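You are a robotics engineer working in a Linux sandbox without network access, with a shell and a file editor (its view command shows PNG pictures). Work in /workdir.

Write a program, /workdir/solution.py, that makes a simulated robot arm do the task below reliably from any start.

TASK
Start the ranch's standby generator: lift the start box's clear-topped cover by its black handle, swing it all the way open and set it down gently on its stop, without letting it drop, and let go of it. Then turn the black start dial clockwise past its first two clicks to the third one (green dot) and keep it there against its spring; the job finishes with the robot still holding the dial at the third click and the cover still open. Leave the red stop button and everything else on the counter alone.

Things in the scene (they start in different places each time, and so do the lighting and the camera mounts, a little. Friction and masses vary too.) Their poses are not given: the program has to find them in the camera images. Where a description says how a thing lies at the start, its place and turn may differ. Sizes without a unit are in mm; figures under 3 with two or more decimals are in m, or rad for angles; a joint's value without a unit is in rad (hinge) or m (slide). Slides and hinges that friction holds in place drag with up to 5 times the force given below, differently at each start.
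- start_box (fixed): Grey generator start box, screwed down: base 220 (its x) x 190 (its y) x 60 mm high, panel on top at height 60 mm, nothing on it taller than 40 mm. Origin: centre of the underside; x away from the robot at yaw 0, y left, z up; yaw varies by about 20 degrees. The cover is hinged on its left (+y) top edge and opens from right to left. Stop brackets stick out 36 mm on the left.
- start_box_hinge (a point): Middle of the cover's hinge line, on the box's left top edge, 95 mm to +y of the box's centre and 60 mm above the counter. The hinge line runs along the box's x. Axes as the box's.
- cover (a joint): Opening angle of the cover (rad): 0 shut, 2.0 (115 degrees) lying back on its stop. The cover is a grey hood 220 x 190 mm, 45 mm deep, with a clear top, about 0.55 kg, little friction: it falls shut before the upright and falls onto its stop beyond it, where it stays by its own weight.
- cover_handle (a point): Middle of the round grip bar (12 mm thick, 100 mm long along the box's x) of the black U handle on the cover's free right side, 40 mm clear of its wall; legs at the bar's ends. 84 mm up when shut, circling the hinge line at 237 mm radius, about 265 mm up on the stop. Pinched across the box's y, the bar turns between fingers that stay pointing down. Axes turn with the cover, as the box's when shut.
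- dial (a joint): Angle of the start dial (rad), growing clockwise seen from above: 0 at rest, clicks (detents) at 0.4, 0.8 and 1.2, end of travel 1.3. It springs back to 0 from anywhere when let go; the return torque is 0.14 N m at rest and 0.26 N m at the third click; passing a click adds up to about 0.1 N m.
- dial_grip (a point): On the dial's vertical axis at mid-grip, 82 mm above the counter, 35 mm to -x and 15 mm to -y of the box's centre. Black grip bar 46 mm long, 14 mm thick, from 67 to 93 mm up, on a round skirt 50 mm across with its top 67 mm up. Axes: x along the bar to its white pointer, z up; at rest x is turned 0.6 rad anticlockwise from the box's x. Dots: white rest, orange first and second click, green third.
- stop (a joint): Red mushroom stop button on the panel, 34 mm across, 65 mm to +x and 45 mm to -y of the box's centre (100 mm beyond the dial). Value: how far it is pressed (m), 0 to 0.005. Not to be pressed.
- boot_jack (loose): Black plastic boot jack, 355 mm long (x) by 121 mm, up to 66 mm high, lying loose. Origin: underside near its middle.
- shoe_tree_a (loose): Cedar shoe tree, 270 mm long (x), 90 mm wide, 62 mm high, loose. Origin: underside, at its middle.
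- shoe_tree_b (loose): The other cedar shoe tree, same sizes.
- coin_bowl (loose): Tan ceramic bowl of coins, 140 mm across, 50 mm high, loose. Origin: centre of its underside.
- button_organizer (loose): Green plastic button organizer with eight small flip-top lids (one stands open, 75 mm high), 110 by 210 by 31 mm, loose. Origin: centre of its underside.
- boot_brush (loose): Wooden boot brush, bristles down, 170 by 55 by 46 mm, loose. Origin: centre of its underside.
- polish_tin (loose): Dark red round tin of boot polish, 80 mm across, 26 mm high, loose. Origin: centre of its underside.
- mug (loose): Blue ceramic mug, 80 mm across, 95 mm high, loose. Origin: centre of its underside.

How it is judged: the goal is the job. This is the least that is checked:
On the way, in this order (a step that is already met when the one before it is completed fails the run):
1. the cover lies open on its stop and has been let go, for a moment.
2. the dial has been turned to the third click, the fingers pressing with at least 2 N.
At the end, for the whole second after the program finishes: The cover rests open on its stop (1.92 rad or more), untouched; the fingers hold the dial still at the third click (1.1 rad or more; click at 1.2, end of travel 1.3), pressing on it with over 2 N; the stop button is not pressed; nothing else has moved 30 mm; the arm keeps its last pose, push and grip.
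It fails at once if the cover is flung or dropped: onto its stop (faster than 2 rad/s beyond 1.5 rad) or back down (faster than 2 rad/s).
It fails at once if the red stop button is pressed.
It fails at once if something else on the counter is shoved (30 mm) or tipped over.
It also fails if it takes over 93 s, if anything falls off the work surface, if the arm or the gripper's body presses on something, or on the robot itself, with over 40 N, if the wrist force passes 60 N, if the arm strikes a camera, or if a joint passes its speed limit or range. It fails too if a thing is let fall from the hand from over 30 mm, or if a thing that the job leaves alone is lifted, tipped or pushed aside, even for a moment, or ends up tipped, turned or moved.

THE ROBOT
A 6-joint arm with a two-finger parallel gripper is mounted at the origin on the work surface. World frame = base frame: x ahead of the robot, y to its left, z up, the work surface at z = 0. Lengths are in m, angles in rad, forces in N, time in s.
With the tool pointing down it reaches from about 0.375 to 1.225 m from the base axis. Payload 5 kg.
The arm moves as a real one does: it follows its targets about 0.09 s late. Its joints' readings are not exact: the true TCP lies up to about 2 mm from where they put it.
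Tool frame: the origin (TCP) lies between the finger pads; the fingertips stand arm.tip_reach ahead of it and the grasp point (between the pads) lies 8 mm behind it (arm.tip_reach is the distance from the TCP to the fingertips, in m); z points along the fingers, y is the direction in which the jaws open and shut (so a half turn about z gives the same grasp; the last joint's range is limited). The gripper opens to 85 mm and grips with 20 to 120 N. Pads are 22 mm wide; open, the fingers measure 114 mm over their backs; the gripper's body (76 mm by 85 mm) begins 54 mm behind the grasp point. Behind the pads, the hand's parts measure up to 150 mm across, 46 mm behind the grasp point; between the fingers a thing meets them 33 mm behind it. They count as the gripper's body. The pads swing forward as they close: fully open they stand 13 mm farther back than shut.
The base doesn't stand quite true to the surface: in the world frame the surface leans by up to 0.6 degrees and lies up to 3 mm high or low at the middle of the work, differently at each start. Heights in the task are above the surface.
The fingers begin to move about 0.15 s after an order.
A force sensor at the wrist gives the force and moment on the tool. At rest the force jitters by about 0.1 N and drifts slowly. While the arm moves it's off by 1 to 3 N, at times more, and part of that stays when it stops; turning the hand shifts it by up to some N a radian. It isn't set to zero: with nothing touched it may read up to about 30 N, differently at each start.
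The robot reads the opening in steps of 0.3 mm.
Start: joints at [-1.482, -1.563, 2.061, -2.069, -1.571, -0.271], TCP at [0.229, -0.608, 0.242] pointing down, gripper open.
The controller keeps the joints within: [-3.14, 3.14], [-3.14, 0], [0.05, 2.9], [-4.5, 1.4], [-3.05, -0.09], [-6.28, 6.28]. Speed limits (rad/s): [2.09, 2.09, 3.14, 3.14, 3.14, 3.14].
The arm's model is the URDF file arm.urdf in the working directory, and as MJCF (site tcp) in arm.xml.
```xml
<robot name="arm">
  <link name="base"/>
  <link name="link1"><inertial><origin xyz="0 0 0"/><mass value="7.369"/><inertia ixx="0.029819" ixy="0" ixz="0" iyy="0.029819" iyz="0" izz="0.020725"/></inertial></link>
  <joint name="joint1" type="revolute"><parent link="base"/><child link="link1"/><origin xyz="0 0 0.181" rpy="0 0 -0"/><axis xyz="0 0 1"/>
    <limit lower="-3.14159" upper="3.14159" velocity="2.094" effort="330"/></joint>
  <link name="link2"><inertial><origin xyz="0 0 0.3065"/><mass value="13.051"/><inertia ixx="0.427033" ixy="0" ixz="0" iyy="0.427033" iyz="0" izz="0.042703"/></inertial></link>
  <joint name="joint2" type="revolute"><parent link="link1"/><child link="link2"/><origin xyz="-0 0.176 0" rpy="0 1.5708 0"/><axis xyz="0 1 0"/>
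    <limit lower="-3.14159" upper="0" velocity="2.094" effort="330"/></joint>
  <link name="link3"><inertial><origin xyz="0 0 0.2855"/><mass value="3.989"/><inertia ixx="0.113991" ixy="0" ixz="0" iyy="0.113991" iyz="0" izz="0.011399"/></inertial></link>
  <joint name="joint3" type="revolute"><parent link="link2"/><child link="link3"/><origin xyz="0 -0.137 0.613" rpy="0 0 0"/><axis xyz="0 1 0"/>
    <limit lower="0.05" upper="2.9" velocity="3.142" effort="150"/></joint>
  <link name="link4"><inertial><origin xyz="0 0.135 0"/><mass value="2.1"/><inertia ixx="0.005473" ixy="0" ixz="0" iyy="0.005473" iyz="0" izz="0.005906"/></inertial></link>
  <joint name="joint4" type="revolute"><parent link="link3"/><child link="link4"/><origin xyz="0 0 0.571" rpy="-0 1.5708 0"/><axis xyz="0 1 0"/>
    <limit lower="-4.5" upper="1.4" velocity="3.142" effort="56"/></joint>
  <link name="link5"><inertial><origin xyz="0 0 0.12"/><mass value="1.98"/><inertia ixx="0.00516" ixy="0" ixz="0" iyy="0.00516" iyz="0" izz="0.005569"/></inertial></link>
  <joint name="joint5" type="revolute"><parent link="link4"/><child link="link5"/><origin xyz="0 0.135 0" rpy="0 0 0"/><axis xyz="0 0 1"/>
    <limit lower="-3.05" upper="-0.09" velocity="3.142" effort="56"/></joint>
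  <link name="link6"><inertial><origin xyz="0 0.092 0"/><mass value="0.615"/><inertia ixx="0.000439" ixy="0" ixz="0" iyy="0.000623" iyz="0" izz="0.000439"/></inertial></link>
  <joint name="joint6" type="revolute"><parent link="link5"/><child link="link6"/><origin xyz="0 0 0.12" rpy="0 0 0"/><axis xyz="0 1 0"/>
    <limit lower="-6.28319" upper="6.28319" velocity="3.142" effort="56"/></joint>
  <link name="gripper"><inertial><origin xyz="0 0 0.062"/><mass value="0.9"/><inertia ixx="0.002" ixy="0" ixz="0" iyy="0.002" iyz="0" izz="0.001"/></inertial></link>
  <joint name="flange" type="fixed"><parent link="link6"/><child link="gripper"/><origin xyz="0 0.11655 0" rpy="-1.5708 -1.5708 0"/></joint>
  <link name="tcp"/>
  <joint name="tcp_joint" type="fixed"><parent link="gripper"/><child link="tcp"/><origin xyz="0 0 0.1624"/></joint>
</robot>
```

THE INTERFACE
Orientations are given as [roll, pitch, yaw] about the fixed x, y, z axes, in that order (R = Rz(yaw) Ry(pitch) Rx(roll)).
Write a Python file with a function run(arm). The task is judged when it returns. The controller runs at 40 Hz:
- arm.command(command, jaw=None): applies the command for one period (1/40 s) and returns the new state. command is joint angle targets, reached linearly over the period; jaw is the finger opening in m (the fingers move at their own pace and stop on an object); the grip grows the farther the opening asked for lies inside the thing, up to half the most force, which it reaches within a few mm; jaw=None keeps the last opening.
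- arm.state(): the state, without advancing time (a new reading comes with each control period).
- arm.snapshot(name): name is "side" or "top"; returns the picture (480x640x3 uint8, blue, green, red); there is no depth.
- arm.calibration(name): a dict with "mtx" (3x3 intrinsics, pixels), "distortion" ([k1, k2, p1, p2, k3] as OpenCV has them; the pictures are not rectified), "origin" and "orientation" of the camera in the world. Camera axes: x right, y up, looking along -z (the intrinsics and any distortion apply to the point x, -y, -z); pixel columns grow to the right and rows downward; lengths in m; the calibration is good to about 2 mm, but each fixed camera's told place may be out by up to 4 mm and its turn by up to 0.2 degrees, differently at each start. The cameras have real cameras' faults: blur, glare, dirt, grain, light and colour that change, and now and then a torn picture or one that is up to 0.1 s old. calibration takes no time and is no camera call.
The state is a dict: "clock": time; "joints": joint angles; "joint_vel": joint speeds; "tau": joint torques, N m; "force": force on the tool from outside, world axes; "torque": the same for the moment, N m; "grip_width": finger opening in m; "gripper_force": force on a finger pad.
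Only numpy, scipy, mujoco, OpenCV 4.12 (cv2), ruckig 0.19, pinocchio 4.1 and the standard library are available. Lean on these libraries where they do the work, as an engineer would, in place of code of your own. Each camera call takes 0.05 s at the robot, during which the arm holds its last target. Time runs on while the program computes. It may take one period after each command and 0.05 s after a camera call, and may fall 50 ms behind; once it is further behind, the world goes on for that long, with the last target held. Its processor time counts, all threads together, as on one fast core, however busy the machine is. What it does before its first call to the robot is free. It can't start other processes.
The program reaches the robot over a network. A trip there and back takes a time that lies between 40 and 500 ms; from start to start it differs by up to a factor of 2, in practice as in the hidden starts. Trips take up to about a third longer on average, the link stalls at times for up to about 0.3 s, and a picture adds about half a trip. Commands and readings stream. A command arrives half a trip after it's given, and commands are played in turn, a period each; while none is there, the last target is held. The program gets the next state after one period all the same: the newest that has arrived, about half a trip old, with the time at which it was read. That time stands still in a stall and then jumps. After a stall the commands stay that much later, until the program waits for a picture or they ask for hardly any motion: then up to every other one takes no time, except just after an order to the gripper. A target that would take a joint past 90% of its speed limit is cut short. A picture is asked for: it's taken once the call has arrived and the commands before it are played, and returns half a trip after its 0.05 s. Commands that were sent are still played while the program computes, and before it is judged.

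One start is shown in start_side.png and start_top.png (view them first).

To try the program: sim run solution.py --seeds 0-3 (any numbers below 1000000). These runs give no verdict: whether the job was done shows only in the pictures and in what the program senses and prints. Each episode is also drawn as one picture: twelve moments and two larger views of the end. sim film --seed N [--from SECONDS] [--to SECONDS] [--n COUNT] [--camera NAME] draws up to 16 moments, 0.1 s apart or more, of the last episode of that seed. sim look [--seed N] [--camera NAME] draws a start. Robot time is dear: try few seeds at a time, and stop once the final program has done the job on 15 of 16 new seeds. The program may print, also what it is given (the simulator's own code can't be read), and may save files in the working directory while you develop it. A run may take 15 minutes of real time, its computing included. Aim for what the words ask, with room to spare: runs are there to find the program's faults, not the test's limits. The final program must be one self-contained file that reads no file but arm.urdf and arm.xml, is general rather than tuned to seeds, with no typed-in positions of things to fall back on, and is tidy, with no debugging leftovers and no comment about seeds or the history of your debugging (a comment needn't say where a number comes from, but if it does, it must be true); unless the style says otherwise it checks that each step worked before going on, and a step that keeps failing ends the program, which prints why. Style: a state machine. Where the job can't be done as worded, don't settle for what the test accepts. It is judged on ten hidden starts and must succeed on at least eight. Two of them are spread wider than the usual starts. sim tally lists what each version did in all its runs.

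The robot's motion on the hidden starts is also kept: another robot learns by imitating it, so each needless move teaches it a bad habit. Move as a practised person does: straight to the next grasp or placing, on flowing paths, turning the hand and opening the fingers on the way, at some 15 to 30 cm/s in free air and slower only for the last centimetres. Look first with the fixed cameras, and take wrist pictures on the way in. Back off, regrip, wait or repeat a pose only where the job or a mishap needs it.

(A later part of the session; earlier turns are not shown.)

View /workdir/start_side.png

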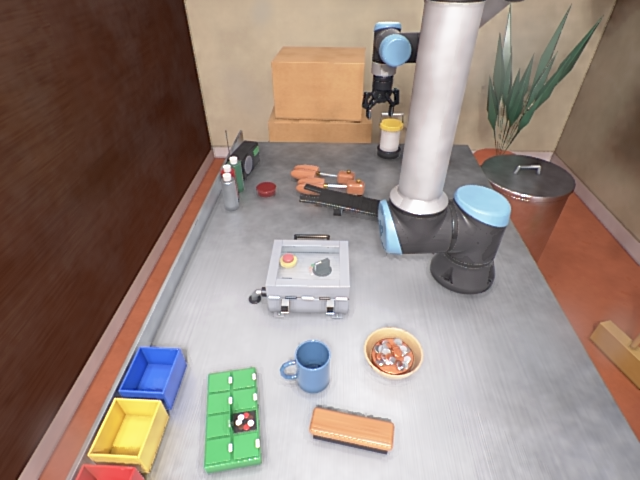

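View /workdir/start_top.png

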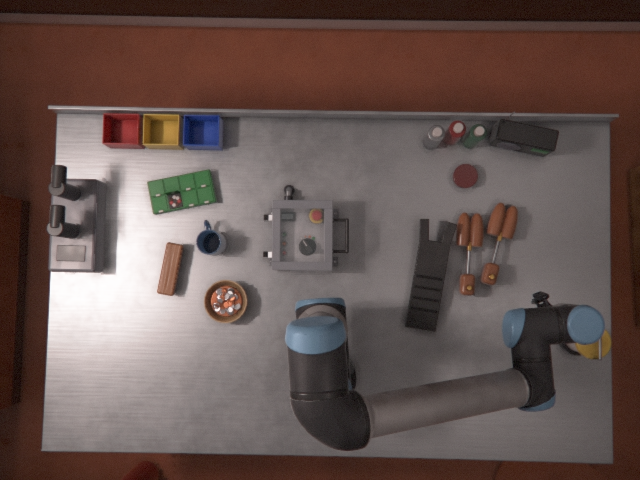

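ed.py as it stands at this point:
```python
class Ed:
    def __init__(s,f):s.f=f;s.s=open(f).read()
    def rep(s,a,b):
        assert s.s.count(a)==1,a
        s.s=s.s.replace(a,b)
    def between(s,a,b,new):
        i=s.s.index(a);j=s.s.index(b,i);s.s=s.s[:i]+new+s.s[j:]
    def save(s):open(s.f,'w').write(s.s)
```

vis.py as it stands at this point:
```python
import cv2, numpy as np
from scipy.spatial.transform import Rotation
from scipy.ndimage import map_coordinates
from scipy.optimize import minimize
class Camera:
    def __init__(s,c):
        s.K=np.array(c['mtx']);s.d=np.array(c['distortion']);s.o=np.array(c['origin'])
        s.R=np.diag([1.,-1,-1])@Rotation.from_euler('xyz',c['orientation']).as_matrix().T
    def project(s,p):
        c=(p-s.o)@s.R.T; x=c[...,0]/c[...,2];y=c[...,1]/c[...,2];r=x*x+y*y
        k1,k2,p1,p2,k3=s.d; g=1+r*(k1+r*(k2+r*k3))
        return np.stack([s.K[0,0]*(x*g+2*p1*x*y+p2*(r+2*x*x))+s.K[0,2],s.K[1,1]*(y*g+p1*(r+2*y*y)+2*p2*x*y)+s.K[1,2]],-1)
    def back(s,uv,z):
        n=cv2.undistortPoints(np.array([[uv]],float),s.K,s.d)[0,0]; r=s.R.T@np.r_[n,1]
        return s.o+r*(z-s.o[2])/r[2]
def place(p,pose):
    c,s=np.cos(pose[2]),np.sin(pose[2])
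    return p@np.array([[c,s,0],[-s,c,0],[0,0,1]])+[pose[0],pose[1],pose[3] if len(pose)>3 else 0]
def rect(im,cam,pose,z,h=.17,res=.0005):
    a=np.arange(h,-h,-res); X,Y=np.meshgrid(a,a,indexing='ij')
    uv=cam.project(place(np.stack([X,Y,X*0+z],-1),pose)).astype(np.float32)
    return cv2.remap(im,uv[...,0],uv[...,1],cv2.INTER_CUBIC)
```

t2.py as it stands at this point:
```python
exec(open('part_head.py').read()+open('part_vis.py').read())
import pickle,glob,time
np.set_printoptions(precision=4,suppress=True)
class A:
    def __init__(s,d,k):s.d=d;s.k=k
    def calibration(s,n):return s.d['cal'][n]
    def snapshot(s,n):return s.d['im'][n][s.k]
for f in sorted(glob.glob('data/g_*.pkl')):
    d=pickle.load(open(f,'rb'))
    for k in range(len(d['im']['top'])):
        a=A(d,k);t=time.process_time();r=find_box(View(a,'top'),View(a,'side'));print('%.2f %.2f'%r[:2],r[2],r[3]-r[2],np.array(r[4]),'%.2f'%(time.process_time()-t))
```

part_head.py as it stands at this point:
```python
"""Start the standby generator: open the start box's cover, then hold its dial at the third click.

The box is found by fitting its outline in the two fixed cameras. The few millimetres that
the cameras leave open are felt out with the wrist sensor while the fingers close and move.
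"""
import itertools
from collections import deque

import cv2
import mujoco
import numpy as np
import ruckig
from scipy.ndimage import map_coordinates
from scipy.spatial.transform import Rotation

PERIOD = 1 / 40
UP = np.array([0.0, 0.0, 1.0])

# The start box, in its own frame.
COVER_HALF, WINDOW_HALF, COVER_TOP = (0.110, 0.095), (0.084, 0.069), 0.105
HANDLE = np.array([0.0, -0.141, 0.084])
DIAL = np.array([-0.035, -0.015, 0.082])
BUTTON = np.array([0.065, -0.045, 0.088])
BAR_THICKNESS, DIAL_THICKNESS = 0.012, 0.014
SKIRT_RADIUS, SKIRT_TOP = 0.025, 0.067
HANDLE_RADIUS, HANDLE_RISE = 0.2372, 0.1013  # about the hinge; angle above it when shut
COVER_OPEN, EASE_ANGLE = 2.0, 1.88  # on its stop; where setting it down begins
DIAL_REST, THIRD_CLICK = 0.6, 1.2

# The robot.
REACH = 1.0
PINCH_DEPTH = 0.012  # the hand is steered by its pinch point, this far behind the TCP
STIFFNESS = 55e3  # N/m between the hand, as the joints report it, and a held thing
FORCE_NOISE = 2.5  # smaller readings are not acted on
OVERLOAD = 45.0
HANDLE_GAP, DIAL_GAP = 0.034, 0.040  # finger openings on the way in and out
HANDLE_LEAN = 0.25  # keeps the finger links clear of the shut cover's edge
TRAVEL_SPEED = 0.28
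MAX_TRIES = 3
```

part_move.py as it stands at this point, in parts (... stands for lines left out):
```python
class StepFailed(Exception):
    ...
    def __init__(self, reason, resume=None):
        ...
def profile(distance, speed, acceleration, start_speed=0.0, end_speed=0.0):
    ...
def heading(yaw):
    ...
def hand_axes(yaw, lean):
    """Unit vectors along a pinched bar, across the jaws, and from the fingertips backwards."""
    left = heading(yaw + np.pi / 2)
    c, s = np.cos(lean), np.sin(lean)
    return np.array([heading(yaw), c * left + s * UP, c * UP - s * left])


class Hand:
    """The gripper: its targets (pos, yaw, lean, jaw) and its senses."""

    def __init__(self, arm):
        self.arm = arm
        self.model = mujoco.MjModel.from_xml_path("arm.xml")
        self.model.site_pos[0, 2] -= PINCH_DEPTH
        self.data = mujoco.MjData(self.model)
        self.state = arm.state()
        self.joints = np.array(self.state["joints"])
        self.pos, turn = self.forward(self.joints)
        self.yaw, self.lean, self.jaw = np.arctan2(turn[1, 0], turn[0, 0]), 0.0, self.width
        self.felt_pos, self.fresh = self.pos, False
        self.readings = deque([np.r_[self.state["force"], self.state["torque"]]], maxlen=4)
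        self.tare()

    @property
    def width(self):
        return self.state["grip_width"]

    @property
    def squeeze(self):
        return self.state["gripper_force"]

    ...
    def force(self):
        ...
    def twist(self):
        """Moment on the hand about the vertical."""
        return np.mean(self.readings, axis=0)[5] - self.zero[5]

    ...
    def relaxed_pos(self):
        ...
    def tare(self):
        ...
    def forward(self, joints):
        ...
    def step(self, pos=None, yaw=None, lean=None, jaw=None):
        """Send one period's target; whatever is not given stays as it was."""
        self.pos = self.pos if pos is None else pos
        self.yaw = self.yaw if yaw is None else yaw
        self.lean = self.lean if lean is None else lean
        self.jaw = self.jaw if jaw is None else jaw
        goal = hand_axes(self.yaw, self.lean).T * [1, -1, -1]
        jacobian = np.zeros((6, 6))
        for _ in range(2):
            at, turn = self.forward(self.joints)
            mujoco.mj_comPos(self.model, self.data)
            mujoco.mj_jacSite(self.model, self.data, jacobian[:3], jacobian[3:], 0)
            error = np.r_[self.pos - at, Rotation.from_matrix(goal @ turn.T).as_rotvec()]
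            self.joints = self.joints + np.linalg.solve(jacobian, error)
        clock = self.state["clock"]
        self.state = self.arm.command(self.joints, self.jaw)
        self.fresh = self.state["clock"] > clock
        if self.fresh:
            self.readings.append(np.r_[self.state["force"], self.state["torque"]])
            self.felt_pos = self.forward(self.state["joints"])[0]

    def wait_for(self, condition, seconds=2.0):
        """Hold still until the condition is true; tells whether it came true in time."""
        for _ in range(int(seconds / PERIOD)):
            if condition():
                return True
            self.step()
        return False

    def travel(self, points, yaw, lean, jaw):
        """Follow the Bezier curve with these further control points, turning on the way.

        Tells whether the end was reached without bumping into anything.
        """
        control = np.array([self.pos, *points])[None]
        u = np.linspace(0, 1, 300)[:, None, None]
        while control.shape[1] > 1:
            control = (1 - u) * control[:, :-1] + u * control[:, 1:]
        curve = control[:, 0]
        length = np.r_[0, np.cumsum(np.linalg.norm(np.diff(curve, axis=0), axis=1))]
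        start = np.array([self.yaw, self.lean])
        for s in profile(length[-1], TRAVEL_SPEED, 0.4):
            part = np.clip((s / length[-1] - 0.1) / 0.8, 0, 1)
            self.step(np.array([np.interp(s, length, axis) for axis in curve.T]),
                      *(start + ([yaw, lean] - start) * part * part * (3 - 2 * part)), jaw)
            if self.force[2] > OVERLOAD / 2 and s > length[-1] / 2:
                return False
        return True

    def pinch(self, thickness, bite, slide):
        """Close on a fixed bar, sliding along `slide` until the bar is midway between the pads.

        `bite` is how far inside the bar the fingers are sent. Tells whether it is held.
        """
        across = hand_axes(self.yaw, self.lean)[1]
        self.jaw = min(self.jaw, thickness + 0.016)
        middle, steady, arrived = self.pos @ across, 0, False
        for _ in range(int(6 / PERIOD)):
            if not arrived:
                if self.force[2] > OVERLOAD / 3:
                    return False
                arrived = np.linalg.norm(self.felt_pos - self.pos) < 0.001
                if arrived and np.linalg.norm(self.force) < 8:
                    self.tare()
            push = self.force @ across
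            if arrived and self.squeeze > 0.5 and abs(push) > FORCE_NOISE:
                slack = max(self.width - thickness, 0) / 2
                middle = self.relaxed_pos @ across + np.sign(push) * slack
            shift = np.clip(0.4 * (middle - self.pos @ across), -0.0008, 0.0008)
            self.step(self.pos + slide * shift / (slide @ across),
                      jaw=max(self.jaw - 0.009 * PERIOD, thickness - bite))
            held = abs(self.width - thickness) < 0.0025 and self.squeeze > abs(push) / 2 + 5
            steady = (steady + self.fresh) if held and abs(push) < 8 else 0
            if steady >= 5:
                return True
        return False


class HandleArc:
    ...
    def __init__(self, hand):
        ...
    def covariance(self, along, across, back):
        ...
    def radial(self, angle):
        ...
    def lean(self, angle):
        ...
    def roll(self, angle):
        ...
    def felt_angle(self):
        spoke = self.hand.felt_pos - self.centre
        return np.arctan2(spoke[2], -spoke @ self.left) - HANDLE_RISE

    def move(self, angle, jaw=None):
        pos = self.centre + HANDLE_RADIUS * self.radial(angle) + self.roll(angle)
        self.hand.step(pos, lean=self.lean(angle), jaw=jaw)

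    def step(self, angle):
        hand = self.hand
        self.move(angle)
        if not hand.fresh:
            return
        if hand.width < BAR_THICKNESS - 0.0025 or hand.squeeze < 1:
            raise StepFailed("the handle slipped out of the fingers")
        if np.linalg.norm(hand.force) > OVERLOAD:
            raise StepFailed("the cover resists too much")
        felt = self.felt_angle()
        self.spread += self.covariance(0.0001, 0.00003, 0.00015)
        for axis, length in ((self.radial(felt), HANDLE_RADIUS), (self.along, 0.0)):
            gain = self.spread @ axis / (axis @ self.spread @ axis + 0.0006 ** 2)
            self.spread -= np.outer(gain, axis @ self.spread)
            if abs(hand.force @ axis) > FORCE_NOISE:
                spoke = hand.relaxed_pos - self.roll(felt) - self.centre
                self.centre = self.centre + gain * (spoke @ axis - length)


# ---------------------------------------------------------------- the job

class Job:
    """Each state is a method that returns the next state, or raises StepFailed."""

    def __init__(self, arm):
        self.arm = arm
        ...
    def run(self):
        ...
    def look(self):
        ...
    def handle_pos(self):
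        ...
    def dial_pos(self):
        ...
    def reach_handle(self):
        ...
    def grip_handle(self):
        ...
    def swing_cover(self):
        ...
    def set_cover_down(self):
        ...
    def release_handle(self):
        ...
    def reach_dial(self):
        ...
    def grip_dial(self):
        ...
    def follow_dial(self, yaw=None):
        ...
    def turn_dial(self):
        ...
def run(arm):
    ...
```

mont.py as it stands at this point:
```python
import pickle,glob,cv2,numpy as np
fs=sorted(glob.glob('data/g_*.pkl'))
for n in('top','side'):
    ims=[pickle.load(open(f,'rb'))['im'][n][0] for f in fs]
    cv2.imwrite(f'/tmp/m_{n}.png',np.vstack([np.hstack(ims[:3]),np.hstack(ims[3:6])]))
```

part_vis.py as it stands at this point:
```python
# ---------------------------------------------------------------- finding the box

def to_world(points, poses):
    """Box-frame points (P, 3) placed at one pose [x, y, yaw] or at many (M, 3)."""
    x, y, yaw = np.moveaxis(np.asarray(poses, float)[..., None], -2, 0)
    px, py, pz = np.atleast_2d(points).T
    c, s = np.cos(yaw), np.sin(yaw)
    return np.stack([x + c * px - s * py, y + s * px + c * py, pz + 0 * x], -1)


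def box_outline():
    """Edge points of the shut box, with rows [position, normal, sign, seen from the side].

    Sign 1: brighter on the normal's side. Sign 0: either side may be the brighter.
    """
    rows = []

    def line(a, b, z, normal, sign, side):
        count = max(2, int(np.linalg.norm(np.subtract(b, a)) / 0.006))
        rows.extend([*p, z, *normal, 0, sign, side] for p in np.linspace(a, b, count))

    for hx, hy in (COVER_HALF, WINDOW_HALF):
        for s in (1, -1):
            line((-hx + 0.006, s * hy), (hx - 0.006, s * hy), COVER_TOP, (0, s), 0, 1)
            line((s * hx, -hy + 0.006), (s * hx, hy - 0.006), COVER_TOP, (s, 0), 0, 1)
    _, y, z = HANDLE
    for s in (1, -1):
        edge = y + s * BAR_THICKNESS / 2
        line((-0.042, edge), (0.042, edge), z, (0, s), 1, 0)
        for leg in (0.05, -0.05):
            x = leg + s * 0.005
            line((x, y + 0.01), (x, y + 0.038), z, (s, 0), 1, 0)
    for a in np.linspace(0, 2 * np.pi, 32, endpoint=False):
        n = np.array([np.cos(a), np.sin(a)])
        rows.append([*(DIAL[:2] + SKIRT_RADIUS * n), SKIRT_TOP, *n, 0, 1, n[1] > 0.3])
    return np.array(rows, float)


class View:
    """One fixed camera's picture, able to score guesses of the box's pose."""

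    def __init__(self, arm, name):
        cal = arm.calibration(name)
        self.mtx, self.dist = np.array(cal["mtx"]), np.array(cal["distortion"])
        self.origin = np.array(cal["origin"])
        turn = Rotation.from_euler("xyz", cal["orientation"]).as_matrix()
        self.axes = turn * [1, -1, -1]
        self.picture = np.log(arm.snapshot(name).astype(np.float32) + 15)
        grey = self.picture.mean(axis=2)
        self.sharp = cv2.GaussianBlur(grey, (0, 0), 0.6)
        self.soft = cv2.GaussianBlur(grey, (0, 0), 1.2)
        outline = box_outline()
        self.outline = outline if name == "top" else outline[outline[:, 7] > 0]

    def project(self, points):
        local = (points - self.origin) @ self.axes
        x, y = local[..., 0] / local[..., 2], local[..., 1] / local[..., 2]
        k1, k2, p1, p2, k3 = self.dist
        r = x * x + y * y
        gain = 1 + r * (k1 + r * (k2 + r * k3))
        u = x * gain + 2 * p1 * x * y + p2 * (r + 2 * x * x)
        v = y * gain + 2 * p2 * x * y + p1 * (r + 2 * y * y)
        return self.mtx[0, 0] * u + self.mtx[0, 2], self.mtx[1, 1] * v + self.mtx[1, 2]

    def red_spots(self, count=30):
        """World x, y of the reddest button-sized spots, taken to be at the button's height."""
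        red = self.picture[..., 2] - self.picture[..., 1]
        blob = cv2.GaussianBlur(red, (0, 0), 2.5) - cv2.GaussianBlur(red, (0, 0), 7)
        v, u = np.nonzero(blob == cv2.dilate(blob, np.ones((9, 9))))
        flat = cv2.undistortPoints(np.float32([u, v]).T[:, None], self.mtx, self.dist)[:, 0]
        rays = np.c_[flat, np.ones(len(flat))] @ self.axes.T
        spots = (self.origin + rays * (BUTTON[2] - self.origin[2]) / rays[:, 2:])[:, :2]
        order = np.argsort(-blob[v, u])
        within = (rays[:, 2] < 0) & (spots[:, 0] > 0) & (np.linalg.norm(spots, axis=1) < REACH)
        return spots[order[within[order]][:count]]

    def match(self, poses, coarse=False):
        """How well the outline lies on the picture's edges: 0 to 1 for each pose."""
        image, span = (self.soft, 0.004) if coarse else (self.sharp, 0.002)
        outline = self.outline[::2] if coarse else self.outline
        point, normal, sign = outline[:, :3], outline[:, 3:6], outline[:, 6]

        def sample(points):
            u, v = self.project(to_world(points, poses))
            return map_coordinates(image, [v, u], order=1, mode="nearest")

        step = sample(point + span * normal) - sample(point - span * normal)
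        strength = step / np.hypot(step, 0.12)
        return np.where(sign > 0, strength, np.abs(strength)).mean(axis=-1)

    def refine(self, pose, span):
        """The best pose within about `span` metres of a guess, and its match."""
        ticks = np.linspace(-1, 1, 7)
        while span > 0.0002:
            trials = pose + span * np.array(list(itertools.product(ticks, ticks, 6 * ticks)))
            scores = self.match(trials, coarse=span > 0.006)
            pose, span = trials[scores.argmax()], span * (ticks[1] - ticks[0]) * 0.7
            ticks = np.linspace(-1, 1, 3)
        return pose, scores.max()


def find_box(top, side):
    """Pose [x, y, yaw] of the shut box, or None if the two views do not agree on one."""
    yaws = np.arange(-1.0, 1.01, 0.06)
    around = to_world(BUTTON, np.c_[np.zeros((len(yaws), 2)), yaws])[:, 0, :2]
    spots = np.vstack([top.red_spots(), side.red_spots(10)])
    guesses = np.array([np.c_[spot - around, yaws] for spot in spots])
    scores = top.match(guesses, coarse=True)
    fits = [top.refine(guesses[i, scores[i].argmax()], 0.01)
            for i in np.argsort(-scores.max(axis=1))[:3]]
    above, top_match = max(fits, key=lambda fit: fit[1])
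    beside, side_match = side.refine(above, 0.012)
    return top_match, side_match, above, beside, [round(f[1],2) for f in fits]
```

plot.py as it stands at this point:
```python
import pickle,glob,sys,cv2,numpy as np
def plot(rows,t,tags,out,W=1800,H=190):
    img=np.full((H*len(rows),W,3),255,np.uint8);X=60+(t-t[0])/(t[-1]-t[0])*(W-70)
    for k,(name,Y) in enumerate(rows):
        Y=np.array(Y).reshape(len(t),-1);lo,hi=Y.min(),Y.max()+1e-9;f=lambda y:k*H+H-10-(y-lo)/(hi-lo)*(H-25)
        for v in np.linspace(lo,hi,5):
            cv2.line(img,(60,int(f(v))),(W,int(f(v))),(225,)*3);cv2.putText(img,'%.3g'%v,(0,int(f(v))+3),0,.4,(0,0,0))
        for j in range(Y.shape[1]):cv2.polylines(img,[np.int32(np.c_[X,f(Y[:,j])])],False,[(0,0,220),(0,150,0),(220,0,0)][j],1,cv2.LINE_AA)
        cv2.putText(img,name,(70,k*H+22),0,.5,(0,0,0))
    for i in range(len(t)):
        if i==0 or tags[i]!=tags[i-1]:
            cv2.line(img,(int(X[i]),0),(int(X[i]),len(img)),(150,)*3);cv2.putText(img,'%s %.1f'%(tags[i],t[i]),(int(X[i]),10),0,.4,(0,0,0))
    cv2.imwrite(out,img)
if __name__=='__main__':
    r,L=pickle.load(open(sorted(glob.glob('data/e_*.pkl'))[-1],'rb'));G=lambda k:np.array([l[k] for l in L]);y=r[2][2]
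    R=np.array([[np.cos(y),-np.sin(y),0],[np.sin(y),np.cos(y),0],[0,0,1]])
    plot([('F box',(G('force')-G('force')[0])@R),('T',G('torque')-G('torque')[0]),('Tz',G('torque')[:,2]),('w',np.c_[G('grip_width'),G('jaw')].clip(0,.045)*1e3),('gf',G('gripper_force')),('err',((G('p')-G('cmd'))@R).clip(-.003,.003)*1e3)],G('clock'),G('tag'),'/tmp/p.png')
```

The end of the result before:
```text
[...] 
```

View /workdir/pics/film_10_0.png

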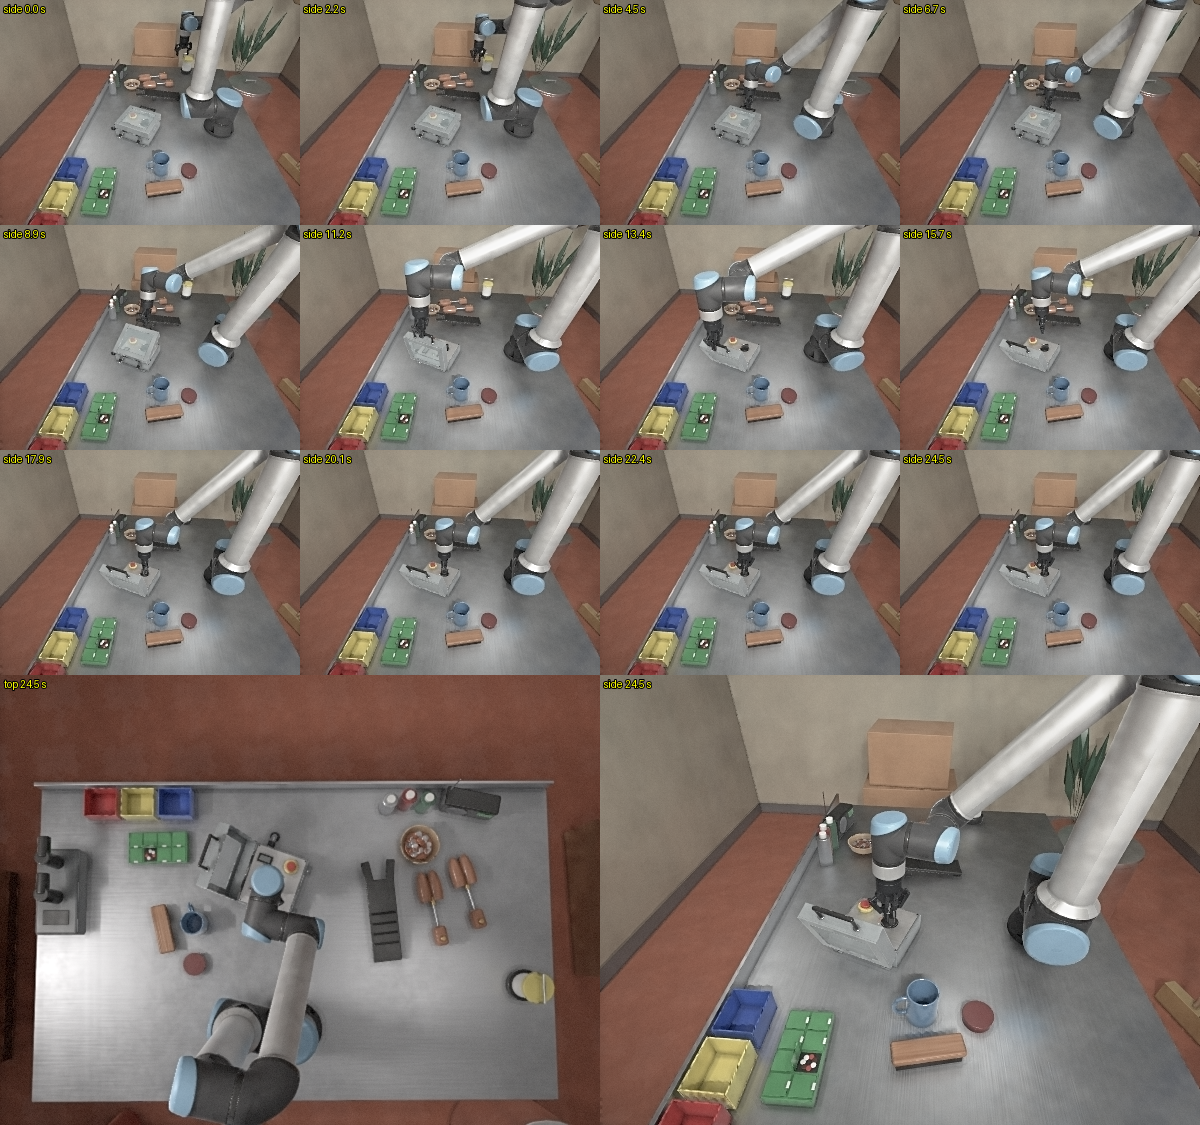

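```bash
cd /workdir; python3 - <<'E'
from ed import Ed
e=Ed('part_head.py')
e.rep("DIAL_REST, THIRD_CLICK = 0.6, 1.2","DIAL_REST, CLICK, THIRD_CLICK = 0.6, 0.4, 1.2\nDIAL_LEAD = 0.03  # gripped slightly turned, so the pads never jam it against its rest")
e.rep("OVERLOAD = 45.0\n","BUMP, STRAIN = 15.0, 30.0  # forces that end a descent and that pause the swing\n")
e.save()
e=Ed('part_move.py')
e.rep("self.felt_pos, self.fresh = self.pos, False","self.felt_pos, self.felt_yaw = self.pos, self.yaw\n        self.stale = 0  # periods since the last new reading")
e.between("    @property\n    def width","    @property\n    def squeeze",'''    @property
    def fresh(self):
        return self.stale == 0

    @property
    def width(self):
        return self.state["grip_width"]

''')
e.rep("np.mean(self.readings, axis=0)[5] - self.zero[5]","self.readings[-1][5] - self.zero[5]")
e.rep('self.fresh = self.state["clock"] > clock','self.stale = 0 if self.state["clock"] > clock else self.stale + 1')
e.rep('''            self.felt_pos = self.forward(self.state["joints"])[0]''','''            self.felt_pos, turn = self.forward(self.state["joints"])
            self.felt_yaw = np.arctan2(turn[1, 0], turn[0, 0])''')
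e.rep("OVERLOAD / 2 and s > length[-1] / 2","BUMP and curve[-1, 2] < self.pos[2]")
e.rep("OVERLOAD / 3","BUMP")
e.rep('''            self.step(self.pos + slide * shift / (slide @ across),
                      jaw=max(self.jaw - 0.009 * PERIOD, thickness - bite))''','''            closing = 0.009 * PERIOD if self.stale < 2 else 0.0
            self.step(self.pos + slide * shift / (slide @ across),
                      jaw=max(self.jaw - closing, thickness - bite))''')
e.rep('''        if np.linalg.norm(hand.force) > OVERLOAD:
            raise StepFailed("the cover resists too much")
''','')
e.rep('''    def step(self, angle):
''','''    def follow(self, angle):
        """Move with the bar pinched, and correct the circle by what is felt."""
''')
i=e.s.index("# ---------------------------------------------------------------- the job")
e.s=e.s[:i]+'''def click_offset(angles, moments):
    """How much later than expected the dial's clicks came, or None if none were felt.

    The moment jumps at each click and then sinks: a sawtooth on top of the spring's ramp.
    """
    phase = 2 * np.pi * angles / CLICK
    basis = np.c_[np.sin(phase), -np.cos(phase), angles, np.ones_like(angles)]
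    sine, cosine, _, _ = np.linalg.lstsq(basis, moments, rcond=None)[0]
    if np.hypot(sine, cosine) < 0.012:
        return None
    return np.arctan2(cosine, sine) * CLICK / (2 * np.pi)


# ---------------------------------------------------------------- the job

class Job:
    """The state machine. Each state is a method that returns the next one or raises StepFailed."""

    def __init__(self, arm):
        self.arm = arm
        self.hand = Hand(arm)
        self.home = self.hand.pos, self.hand.yaw
        self.box = None
        self.arc = None
        self.dial_lift = 0.004  # keeps the fingertips off the dial's skirt

    def run(self):
        state, failures = self.look, Counter()
        while state:
            try:
                state = state()
            except StepFailed as failure:
                failures[state] += 1
                print(f"{state.__name__}: {failure}")
                if failure.resume is None or failures[state] >= MAX_TRIES:
                    print("Giving up: the job is not done.")
                    return
                state = failure.resume
        print("The cover is open and the dial is held at the third click.")

    def handle_pos(self):
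        return to_world(HANDLE, self.box)[0]

    def dial_pos(self):
        return to_world(DIAL, self.box)[0] + (PINCH_DEPTH + self.dial_lift) * UP

    def dial_yaw(self, angle):
        return self.box[2] + DIAL_REST - angle

    def look(self):
        self.box = find_box(View(self.arm, "top"), View(self.arm, "side"))
        if self.box is None:
            raise StepFailed("the start box was not found", self.look)
        return self.reach_handle

    def reach_handle(self):
        goal, yaw = self.handle_pos(), self.box[2]
        back = hand_axes(yaw, HANDLE_LEAN)[2]
        path = [goal + 0.19 * back, goal + 0.13 * back, goal]
        if not self.hand.travel(path, yaw, HANDLE_LEAN, HANDLE_GAP):
            raise StepFailed("bumped into something", self.leave_handle)
        return self.grip_handle

    def grip_handle(self):
        if not self.hand.pinch(BAR_THICKNESS, 0.0012, heading(self.box[2] + np.pi / 2)):
            raise StepFailed("the handle is not between the fingers", self.leave_handle)
        self.box[:2] += (self.hand.pos - self.handle_pos())[:2]
        return self.swing_cover

    def leave_handle(self):
        """After a miss: get out of the cameras' way to look again."""
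        hand, (pos, yaw) = self.hand, self.home
        hand.open(HANDLE_GAP)
        back = hand_axes(hand.yaw, hand.lean)[2]
        hand.travel([hand.pos + 0.13 * back, hand.pos + 0.19 * back, pos], yaw, 0.0, HANDLE_GAP)
        return self.look

    def swing_cover(self):
        self.arc = HandleArc(self.hand)
        for angle in profile(EASE_ANGLE, 0.55, 0.5, end_speed=0.15):
            for _ in range(int(3 / PERIOD)):
                self.arc.follow(angle)
                if np.linalg.norm(self.hand.force) < STRAIN:
                    break
            else:
                raise StepFailed("the cover does not give way")
        return self.set_cover_down

    def set_cover_down(self):
        """Ease the pinch, so the cover rides on the leading finger until its stop takes it."""
        hand, arc = self.hand, self.arc
        loaded, landed = True, 0.0
        for angle in profile(COVER_OPEN - EASE_ANGLE, 0.15, 0.11, start_speed=0.15):
            arc.move(EASE_ANGLE + angle, min(hand.jaw + 0.022 * PERIOD, BAR_THICKNESS + 0.014))
            if loaded:
                landed = arc.felt_angle() + (hand.width - BAR_THICKNESS) / 2 / HANDLE_RADIUS
            loaded = hand.squeeze > 0.1
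        if not loaded and landed < COVER_OPEN - 0.07:
            raise StepFailed("the cover left the finger short of its stop")
        return self.release_handle

    def release_handle(self):
        if not self.hand.open(HANDLE_GAP):
            raise StepFailed("the handle still touches a finger", self.release_handle)
        return self.reach_dial

    def reach_dial(self):
        hand, goal = self.hand, self.dial_pos()
        clear = hand.pos + 0.08 * UP
        path = [clear, clear, np.r_[goal[:2], clear[2]], goal + 0.12 * UP, goal]
        if not hand.travel(path, self.dial_yaw(DIAL_LEAD), 0.0, DIAL_GAP):
            raise StepFailed("bumped into something", self.leave_dial)
        return self.grip_dial

    def grip_dial(self):
        """The handle has told the box's place across; what is left to feel lies along its x."""
        if not self.hand.pinch(DIAL_THICKNESS, 0.0025, heading(self.box[2])):
            raise StepFailed("the dial is not between the fingers", self.leave_dial)
        self.box[:2] += (self.hand.pos - self.dial_pos())[:2]
        return self.turn_dial

    def leave_dial(self):
        """After a miss: let go and rise, to come down again a little higher if it was too low."""
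        hand = self.hand
        if hand.force[2] > BUMP:
            self.dial_lift += 0.003
        hand.open(DIAL_GAP)
        hand.travel([hand.pos + 0.04 * UP], hand.yaw, 0.0, DIAL_GAP)
        return self.reach_dial

    def turn_hand(self, angle):
        """Turn to a dial angle, yielding sideways to stay on its axis; returns what was felt."""
        hand, felt = self.hand, []
        start, turn = hand.yaw, self.dial_yaw(angle) - hand.yaw
        steps = profile(abs(turn), 0.6, 1.2)
        for done in steps + steps[-1:] * int(2 / PERIOD):
            pos = hand.pos
            if np.linalg.norm(hand.force[:2]) > FORCE_NOISE:
                pos = pos + 0.15 * (hand.relaxed_pos - pos) * [1, 1, 0]
            hand.step(pos, start + np.sign(turn) * done)
            felt.append((self.dial_yaw(0.0) - hand.felt_yaw, hand.twist))
            if done == steps[-1] and abs(felt[-1][0] - angle) < 0.003:
                break
        return np.array(felt)

    def turn_dial(self):
        angles, moments = self.turn_hand(THIRD_CLICK).T
        between = (angles > 0.15) & (angles < THIRD_CLICK - 0.05)
        offset = click_offset(angles[between], moments[between])
        if offset is None or abs(offset) > 0.12:
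            raise StepFailed("the dial's clicks were not felt", self.leave_dial)
        if abs(offset) > 0.03:
            self.turn_hand(THIRD_CLICK + offset)
        return self.hold_dial

    def hold_dial(self):
        hand = self.hand
        if abs(hand.width - DIAL_THICKNESS) > 0.003 or hand.squeeze < 15 or hand.twist < 0.15:
            raise StepFailed("the dial's spring is not felt in the fingers", self.leave_dial)
        return None


def run(arm):
    Job(arm).run()
'''
e.between("    def wait_for","    def travel",'''    def open(self, gap):
        """Open the fingers where they are; tells whether they came free."""
        for _ in range(int(2 / PERIOD)):
            self.step(jaw=gap)
            if self.width > gap - 0.006 and self.squeeze < 0.1:
                return True
        return False

''')
e.save()
e=Ed('part_head.py');e.rep("import deque","import Counter, deque");e.save()
E
mkdir -p looks; for s in $(seq 100 139); do for c in top side; do f=$(sim look --seed $s --camera $c | awk '{print $2}'); cp $f looks/${s}_$c.png; done; done; ls looks | wc -l
cat > t3.py <<'E'
exec(open('part_head.py').read()+open('part_vis.py').read())
import pickle,glob
np.set_printoptions(precision=3,suppress=True)
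d=pickle.load(open(sorted(glob.glob('data/g_*.pkl'))[0],'rb'))
d['cal']['top']['origin']=np.array([.3,-.01,2.]);d['cal']['top']['orientation']=np.array([.077,0,-1.571])
class A:
    def __init__(s,k):s.k=k
    def calibration(s,n):return d['cal'][n]
    def snapshot(s,n):return cv2.imread(f'looks/{s.k}_{n}.png')
import vis
T=[]
for k in range(100,140):
    a=A(k);r=find_box(View(a,'top'),View(a,'side'));print(k,'%.2f'%r[0],r[2],np.array(r[4]))
    T.append(vis.rect(a.snapshot('top'),vis.Camera(d['cal']['top']),r[2],.1,.2,.0016))
cv2.imwrite('/tmp/t.png',np.vstack([np.hstack(T[i:i+8]) for i in range(0,40,8)]))
E
python3 t3.py
```

View /tmp/t.png

```text
80
100 0.63 [ 0.605  0.029 -0.595] [0.63 0.56 0.28]
101 0.61 [ 0.503 -0.112 -0.376] [0.61 0.28 0.28]
102 0.55 [ 0.504  0.138 -0.026] [0.55 0.36 0.26]
103 0.49 [0.581 0.005 0.144] [0.49 0.28 0.45]
104 0.61 [ 0.541  0.078 -0.197] [0.61 0.3  0.31]
105 0.59 [ 0.511  0.001 -0.334] [0.59 0.59 0.31]
106 0.60 [ 0.631  0.023 -0.255] [0.6  0.4  0.29]
107 0.62 [ 0.553  0.014 -0.004] [0.62 0.33 0.29]
108 0.58 [0.489 0.033 0.322] [0.58 0.56 0.29]
109 0.64 [ 0.534  0.162 -0.108] [0.64 0.59 0.32]
110 0.59 [ 0.489 -0.058  0.248] [0.59 0.59 0.28]
111 0.53 [ 0.574 -0.124  0.021] [0.53 0.51 0.26]
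112 0.56 [ 0.58   0.007 -0.243] [0.56 0.23 0.23]
113 0.47 [ 0.55  -0.049  0.198] [0.47 0.23 0.25]
114 0.51 [ 0.61  -0.067 -0.242] [0.51 0.51 0.36]
115 0.48 [ 0.552 -0.027  0.221] [0.48 0.28 0.28]
116 0.56 [0.615 0.063 0.048] [0.56 0.33 0.23]
117 0.52 [0.63  0.025 0.194] [0.52 0.29 0.28]
118 0.52 [ 0.564  0.164 -0.024] [0.52 0.46 0.24]
119 0.56 [ 0.497  0.104 -0.408] [0.56 0.56 0.31]
120 0.60 [ 0.551 -0.105  0.419] [0.6  0.29 0.29]
121 0.51 [ 0.591 -0.116  0.306] [0.51 0.26 0.26]
122 0.60 [ 0.566 -0.124 -0.037] [0.6  0.33 0.27]
123 0.48 [ 0.584 -0.089 -0.332] [0.48 0.27 0.28]
124 0.62 [0.485 0.081 0.017] [0.62 0.43 0.3 ]
125 0.48 [ 0.572 -0.028 -0.563] [0.48 0.34 0.24]
126 0.60 [0.517 0.05  0.324] [0.6  0.28 0.31]
127 0.58 [ 0.5   -0.082  0.313] [0.58 0.28 0.23]
128 0.62 [0.608 0.067 0.173] [0.62 0.29 0.32]
129 0.59 [ 0.526 -0.029  0.068] [0.59 0.59 0.25]
130 0.54 [ 0.469  0.042 -0.174] [0.54 0.54 0.26]
131 0.63 [ 0.516 -0.041 -0.624] [0.63 0.29 0.29]
132 0.64 [0.533 0.152 0.622] [0.64 0.4  0.26]
133 0.55 [ 0.596 -0.041  0.396] [0.55 0.22 0.24]
134 0.62 [ 0.471 -0.061  0.167] [0.62 0.32 0.3 ]
135 0.60 [ 0.586 -0.123  0.247] [0.6  0.32 0.28]
136 0.57 [ 0.562 -0.161  0.156] [0.57 0.29 0.25]
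137 0.66 [ 0.476 -0.067  0.3  ] [0.66 0.35 0.27]
138 0.58 [0.636 0.1   0.429] [0.58 0.3  0.29]
139 0.55 [0.459 0.046 0.148] [0.55 0.28 0.24]
```

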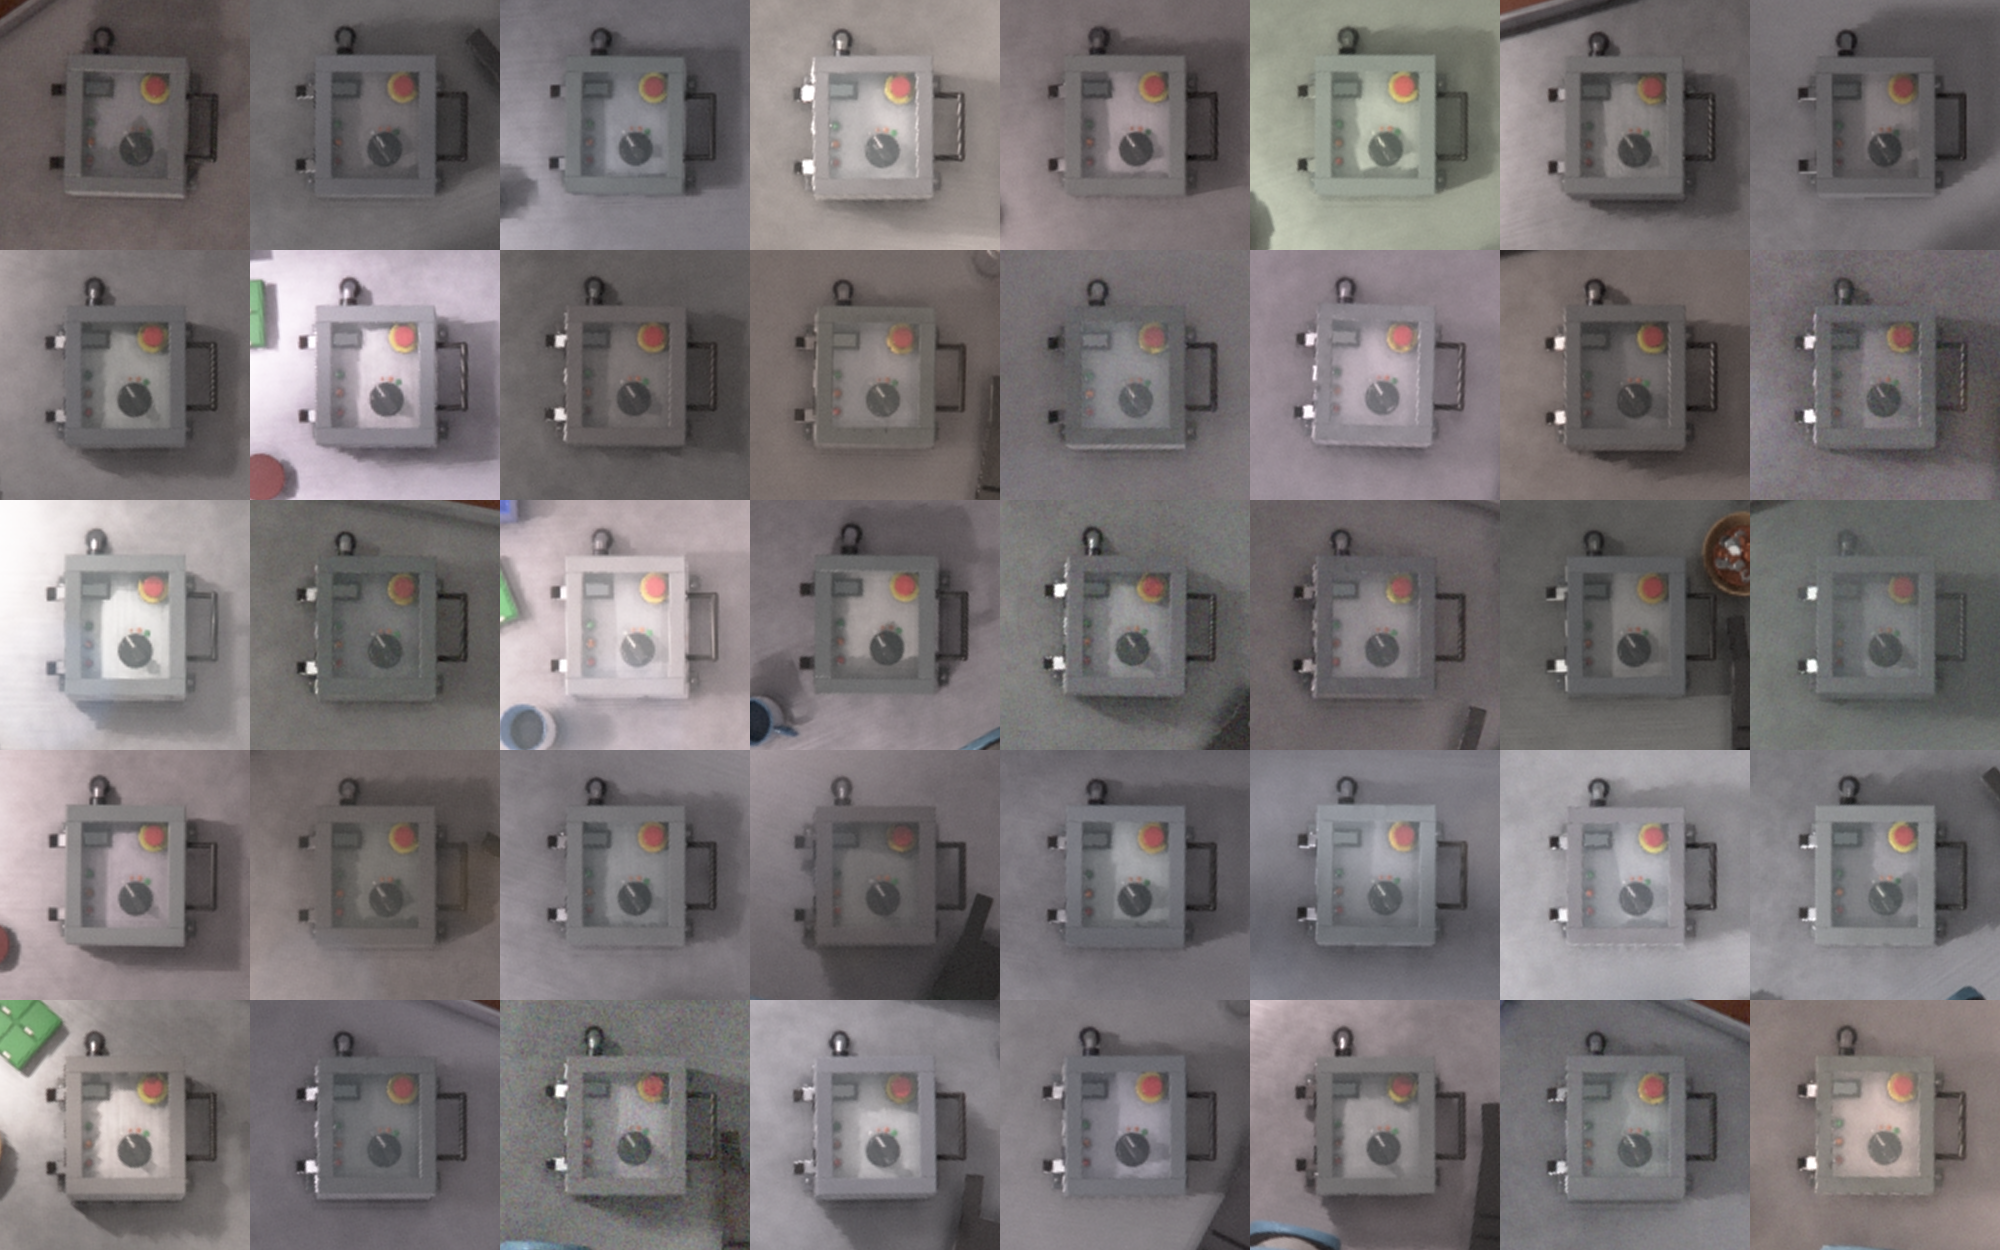

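```bash
cd /workdir; python3 - <<'E'
from ed import Ed
e=Ed('part_vis.py')
e.rep("    return top_match, side_match, above, beside, [round(f[1],2) for f in fits]\n",'''    agree = np.all(np.abs(beside - above) < [0.02, 0.02, 0.05])
    if agree and top_match > 0.36 and side_match > 0.25:
        return above + (beside - above) * [0.6, 0.45, 0.5]
    return above if top_match > 0.45 else None
''')
e.rep("or None if the two views do not agree on one.","or None if the pictures do not show it clearly.")
e.save()
e=Ed('part_head.py');e.rep("0.034, 0.040","0.032, 0.040");e.save()
E
cat > summ.py <<'E'
import pickle,glob,sys
exec(open('part_head.py').read()+open('part_vis.py').read()+open('part_move.py').read())
np.set_printoptions(precision=1,suppress=True,linewidth=200)
class A:
    def __init__(s,d):s.d=d
    def calibration(s,n):return s.d['cal'][n]
    def snapshot(s,n):return s.d['im'][n][-1]
for f in sorted(glob.glob('data/e_*.pkl'))[-int(sys.argv[1]):]:
    box,L=pickle.load(open(f,'rb'));a=A(pickle.load(open(f.replace('e_','g_'),'rb')));t,s=View(a,'top'),View(a,'side')
    est=find_box(t,s);pt,mt=t.refine(est,.01);ps,ms=s.refine(pt,.012);R=hand_axes(box[2],0)[:2,:2]
    T=lambda *n:[l for l in L if l['tag'] in n];pk=lambda *n:max([np.linalg.norm(l['force']-l['zero'][:3]) for l in T(*n)]+[0])
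    print(f[-10:-4],'%.3f %.3f %.2f'%tuple(box),'err',R@(est-box)[:2]*1e3,'top',(pt-box)[:2]*1e3,'side',(ps-box)[:2]*1e3,'m %.2f %.2f'%(mt,ms),'F',np.array([pk(n) for n in('reach_handle','grip_handle','swing_cover','set_cover_down','reach_dial','grip_dial','turn_dial')]),end=' ')
    D=T('turn_dial')
    if D:
        an=np.array([box[2]+.6-l['yaw'] for l in D]);m=np.array([l['torque'][2]-l['zero'][5] for l in D]);k=(an>.15)&(an<1.15);o=click_offset(an[k],m[k])
        S=[l for l in T('set_cover_down','release_handle') if l['gripper_force']>.1][-1];sp=S['p']-S['centre'];left=heading(box[2]+np.pi/2)
        sw=T('swing_cover')
        print('\n     dyaw t %.3f s %.3f click %.3f end %.3f Tz %.2f gf %.0f/%.0f land %.3f w %.0f dc'%(pt[2]-box[2],ps[2]-box[2],o or 9,an[-1],m[-1],sw[-1]['gripper_force'],D[-1]['gripper_force'],np.arctan2(sp[2],-sp@left)-HANDLE_RISE+(S['grip_width']-.012)/2/.2372,S['grip_width']*1e3),hand_axes(box[2],0)@(sw[-1]['centre']-sw[0]['centre'])*1e3,'Fend',D[-1]['force']-D[-1]['zero'][:3],'t %.1f'%D[-1]['clock'])
    else:print()
E
cat part_head.py part_vis.py part_move.py dev_tail.py > dev.py; sim run dev.py --seeds 122,130,132,139; python3 summ.py 4
```

```text
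seed 122: ran (23.42 s, 0.07 s of it while the program computed)
  peaks (forces smoothed over 0.04 s; joint_speed as a share of its limit): {'wrist_N': 59.61, 'joint_speed': 0.36}
  printed:
    The cover is open and the dial is held at the third click.
    log 1799217909956155
seed 130: ran (23.44 s, 0.08 s of it while the program computed)
  peaks (forces smoothed over 0.04 s; joint_speed as a share of its limit): {'wrist_N': 18.87, 'joint_speed': 0.38}
  printed:
    The cover is open and the dial is held at the third click.
    log 1799217910373623
seed 132: ran (23.97 s, 0.08 s of it while the program computed)
  peaks (forces smoothed over 0.04 s; joint_speed as a share of its limit): {'wrist_N': 30.6, 'joint_speed': 0.35}
  printed:
    The cover is open and the dial is held at the third click.
    log 1799217910201535
seed 139: ran (23.24 s, 0.08 s of it while the program computed)
  peaks (forces smoothed over 0.04 s; joint_speed as a share of its limit): {'wrist_N': 27.98, 'joint_speed': 0.4}
  printed:
    The cover is open and the dial is held at the third click.
    log 1799217910094315
seed 122 drawn, picture: /workdir/pics/film_14_122.png
seed 130 drawn, picture: /workdir/pics/film_14_130.png
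seed 132 drawn, picture: /workdir/pics/film_14_132.png
seed 139 drawn, picture: /workdir/pics/film_14_139.png
4 run
956155 0.548 -0.117 -0.07 err [-3.2 -6.7] top [-7.8 -0.9] side [ -0.8 -13.5] m 0.58 0.51 F [ 3.5 39.5 14.   6.1  6.  60.9 56.6] 
     dyaw t 0.001 s -0.001 click 0.021 end 1.197 Tz 0.23 gf 22/58 land 1.987 w 25 dc [-1.1 -0.  -1.2] Fend [-0.3  8.9 11.4] t 21.8
094315 0.458 0.049 0.17 err [ 1.  -4.4] top [ 3.2 -4.2] side [ 1.  -3.8] m 0.55 0.60 F [ 3.5 30.2  9.   2.4  3.3 23.8 11.5] 
     dyaw t 0.002 s -0.003 click 0.023 end 1.198 Tz 0.17 gf 22/60 land 1.979 w 24 dc [ 0.9 -0.   1.1] Fend [-4.7 -1.2  7.2] t 21.7
201535 0.552 0.162 0.60 err [ 0.4 -2.6] top [ 4.9 -2.2] side [-0.3 -1. ] m 0.63 0.65 F [ 5.  32.4 14.9  3.5  3.5  9.  13.4] 
     dyaw t 0.007 s 0.002 click 0.016 end 1.198 Tz 0.24 gf 22/60 land 1.986 w 25 dc [-0.9 -0.1 -0.4] Fend [-1.8 -7.   4.4] t 22.4
373623 0.481 0.033 -0.16 err [-0.4  1.4] top [-0.2  4.8] side [-0.2 -2.4] m 0.55 0.47 F [ 4.1 18.8 13.5  2.7  3.3  4.3 20.1] 
     dyaw t 0.003 s -0.003 click 0.029 end 1.198 Tz 0.38 gf 22/59 land 1.978 w 24 dc [-0.5 -0.   0.5] Fend [-7.2 -3.1 10.8] t 21.8
```

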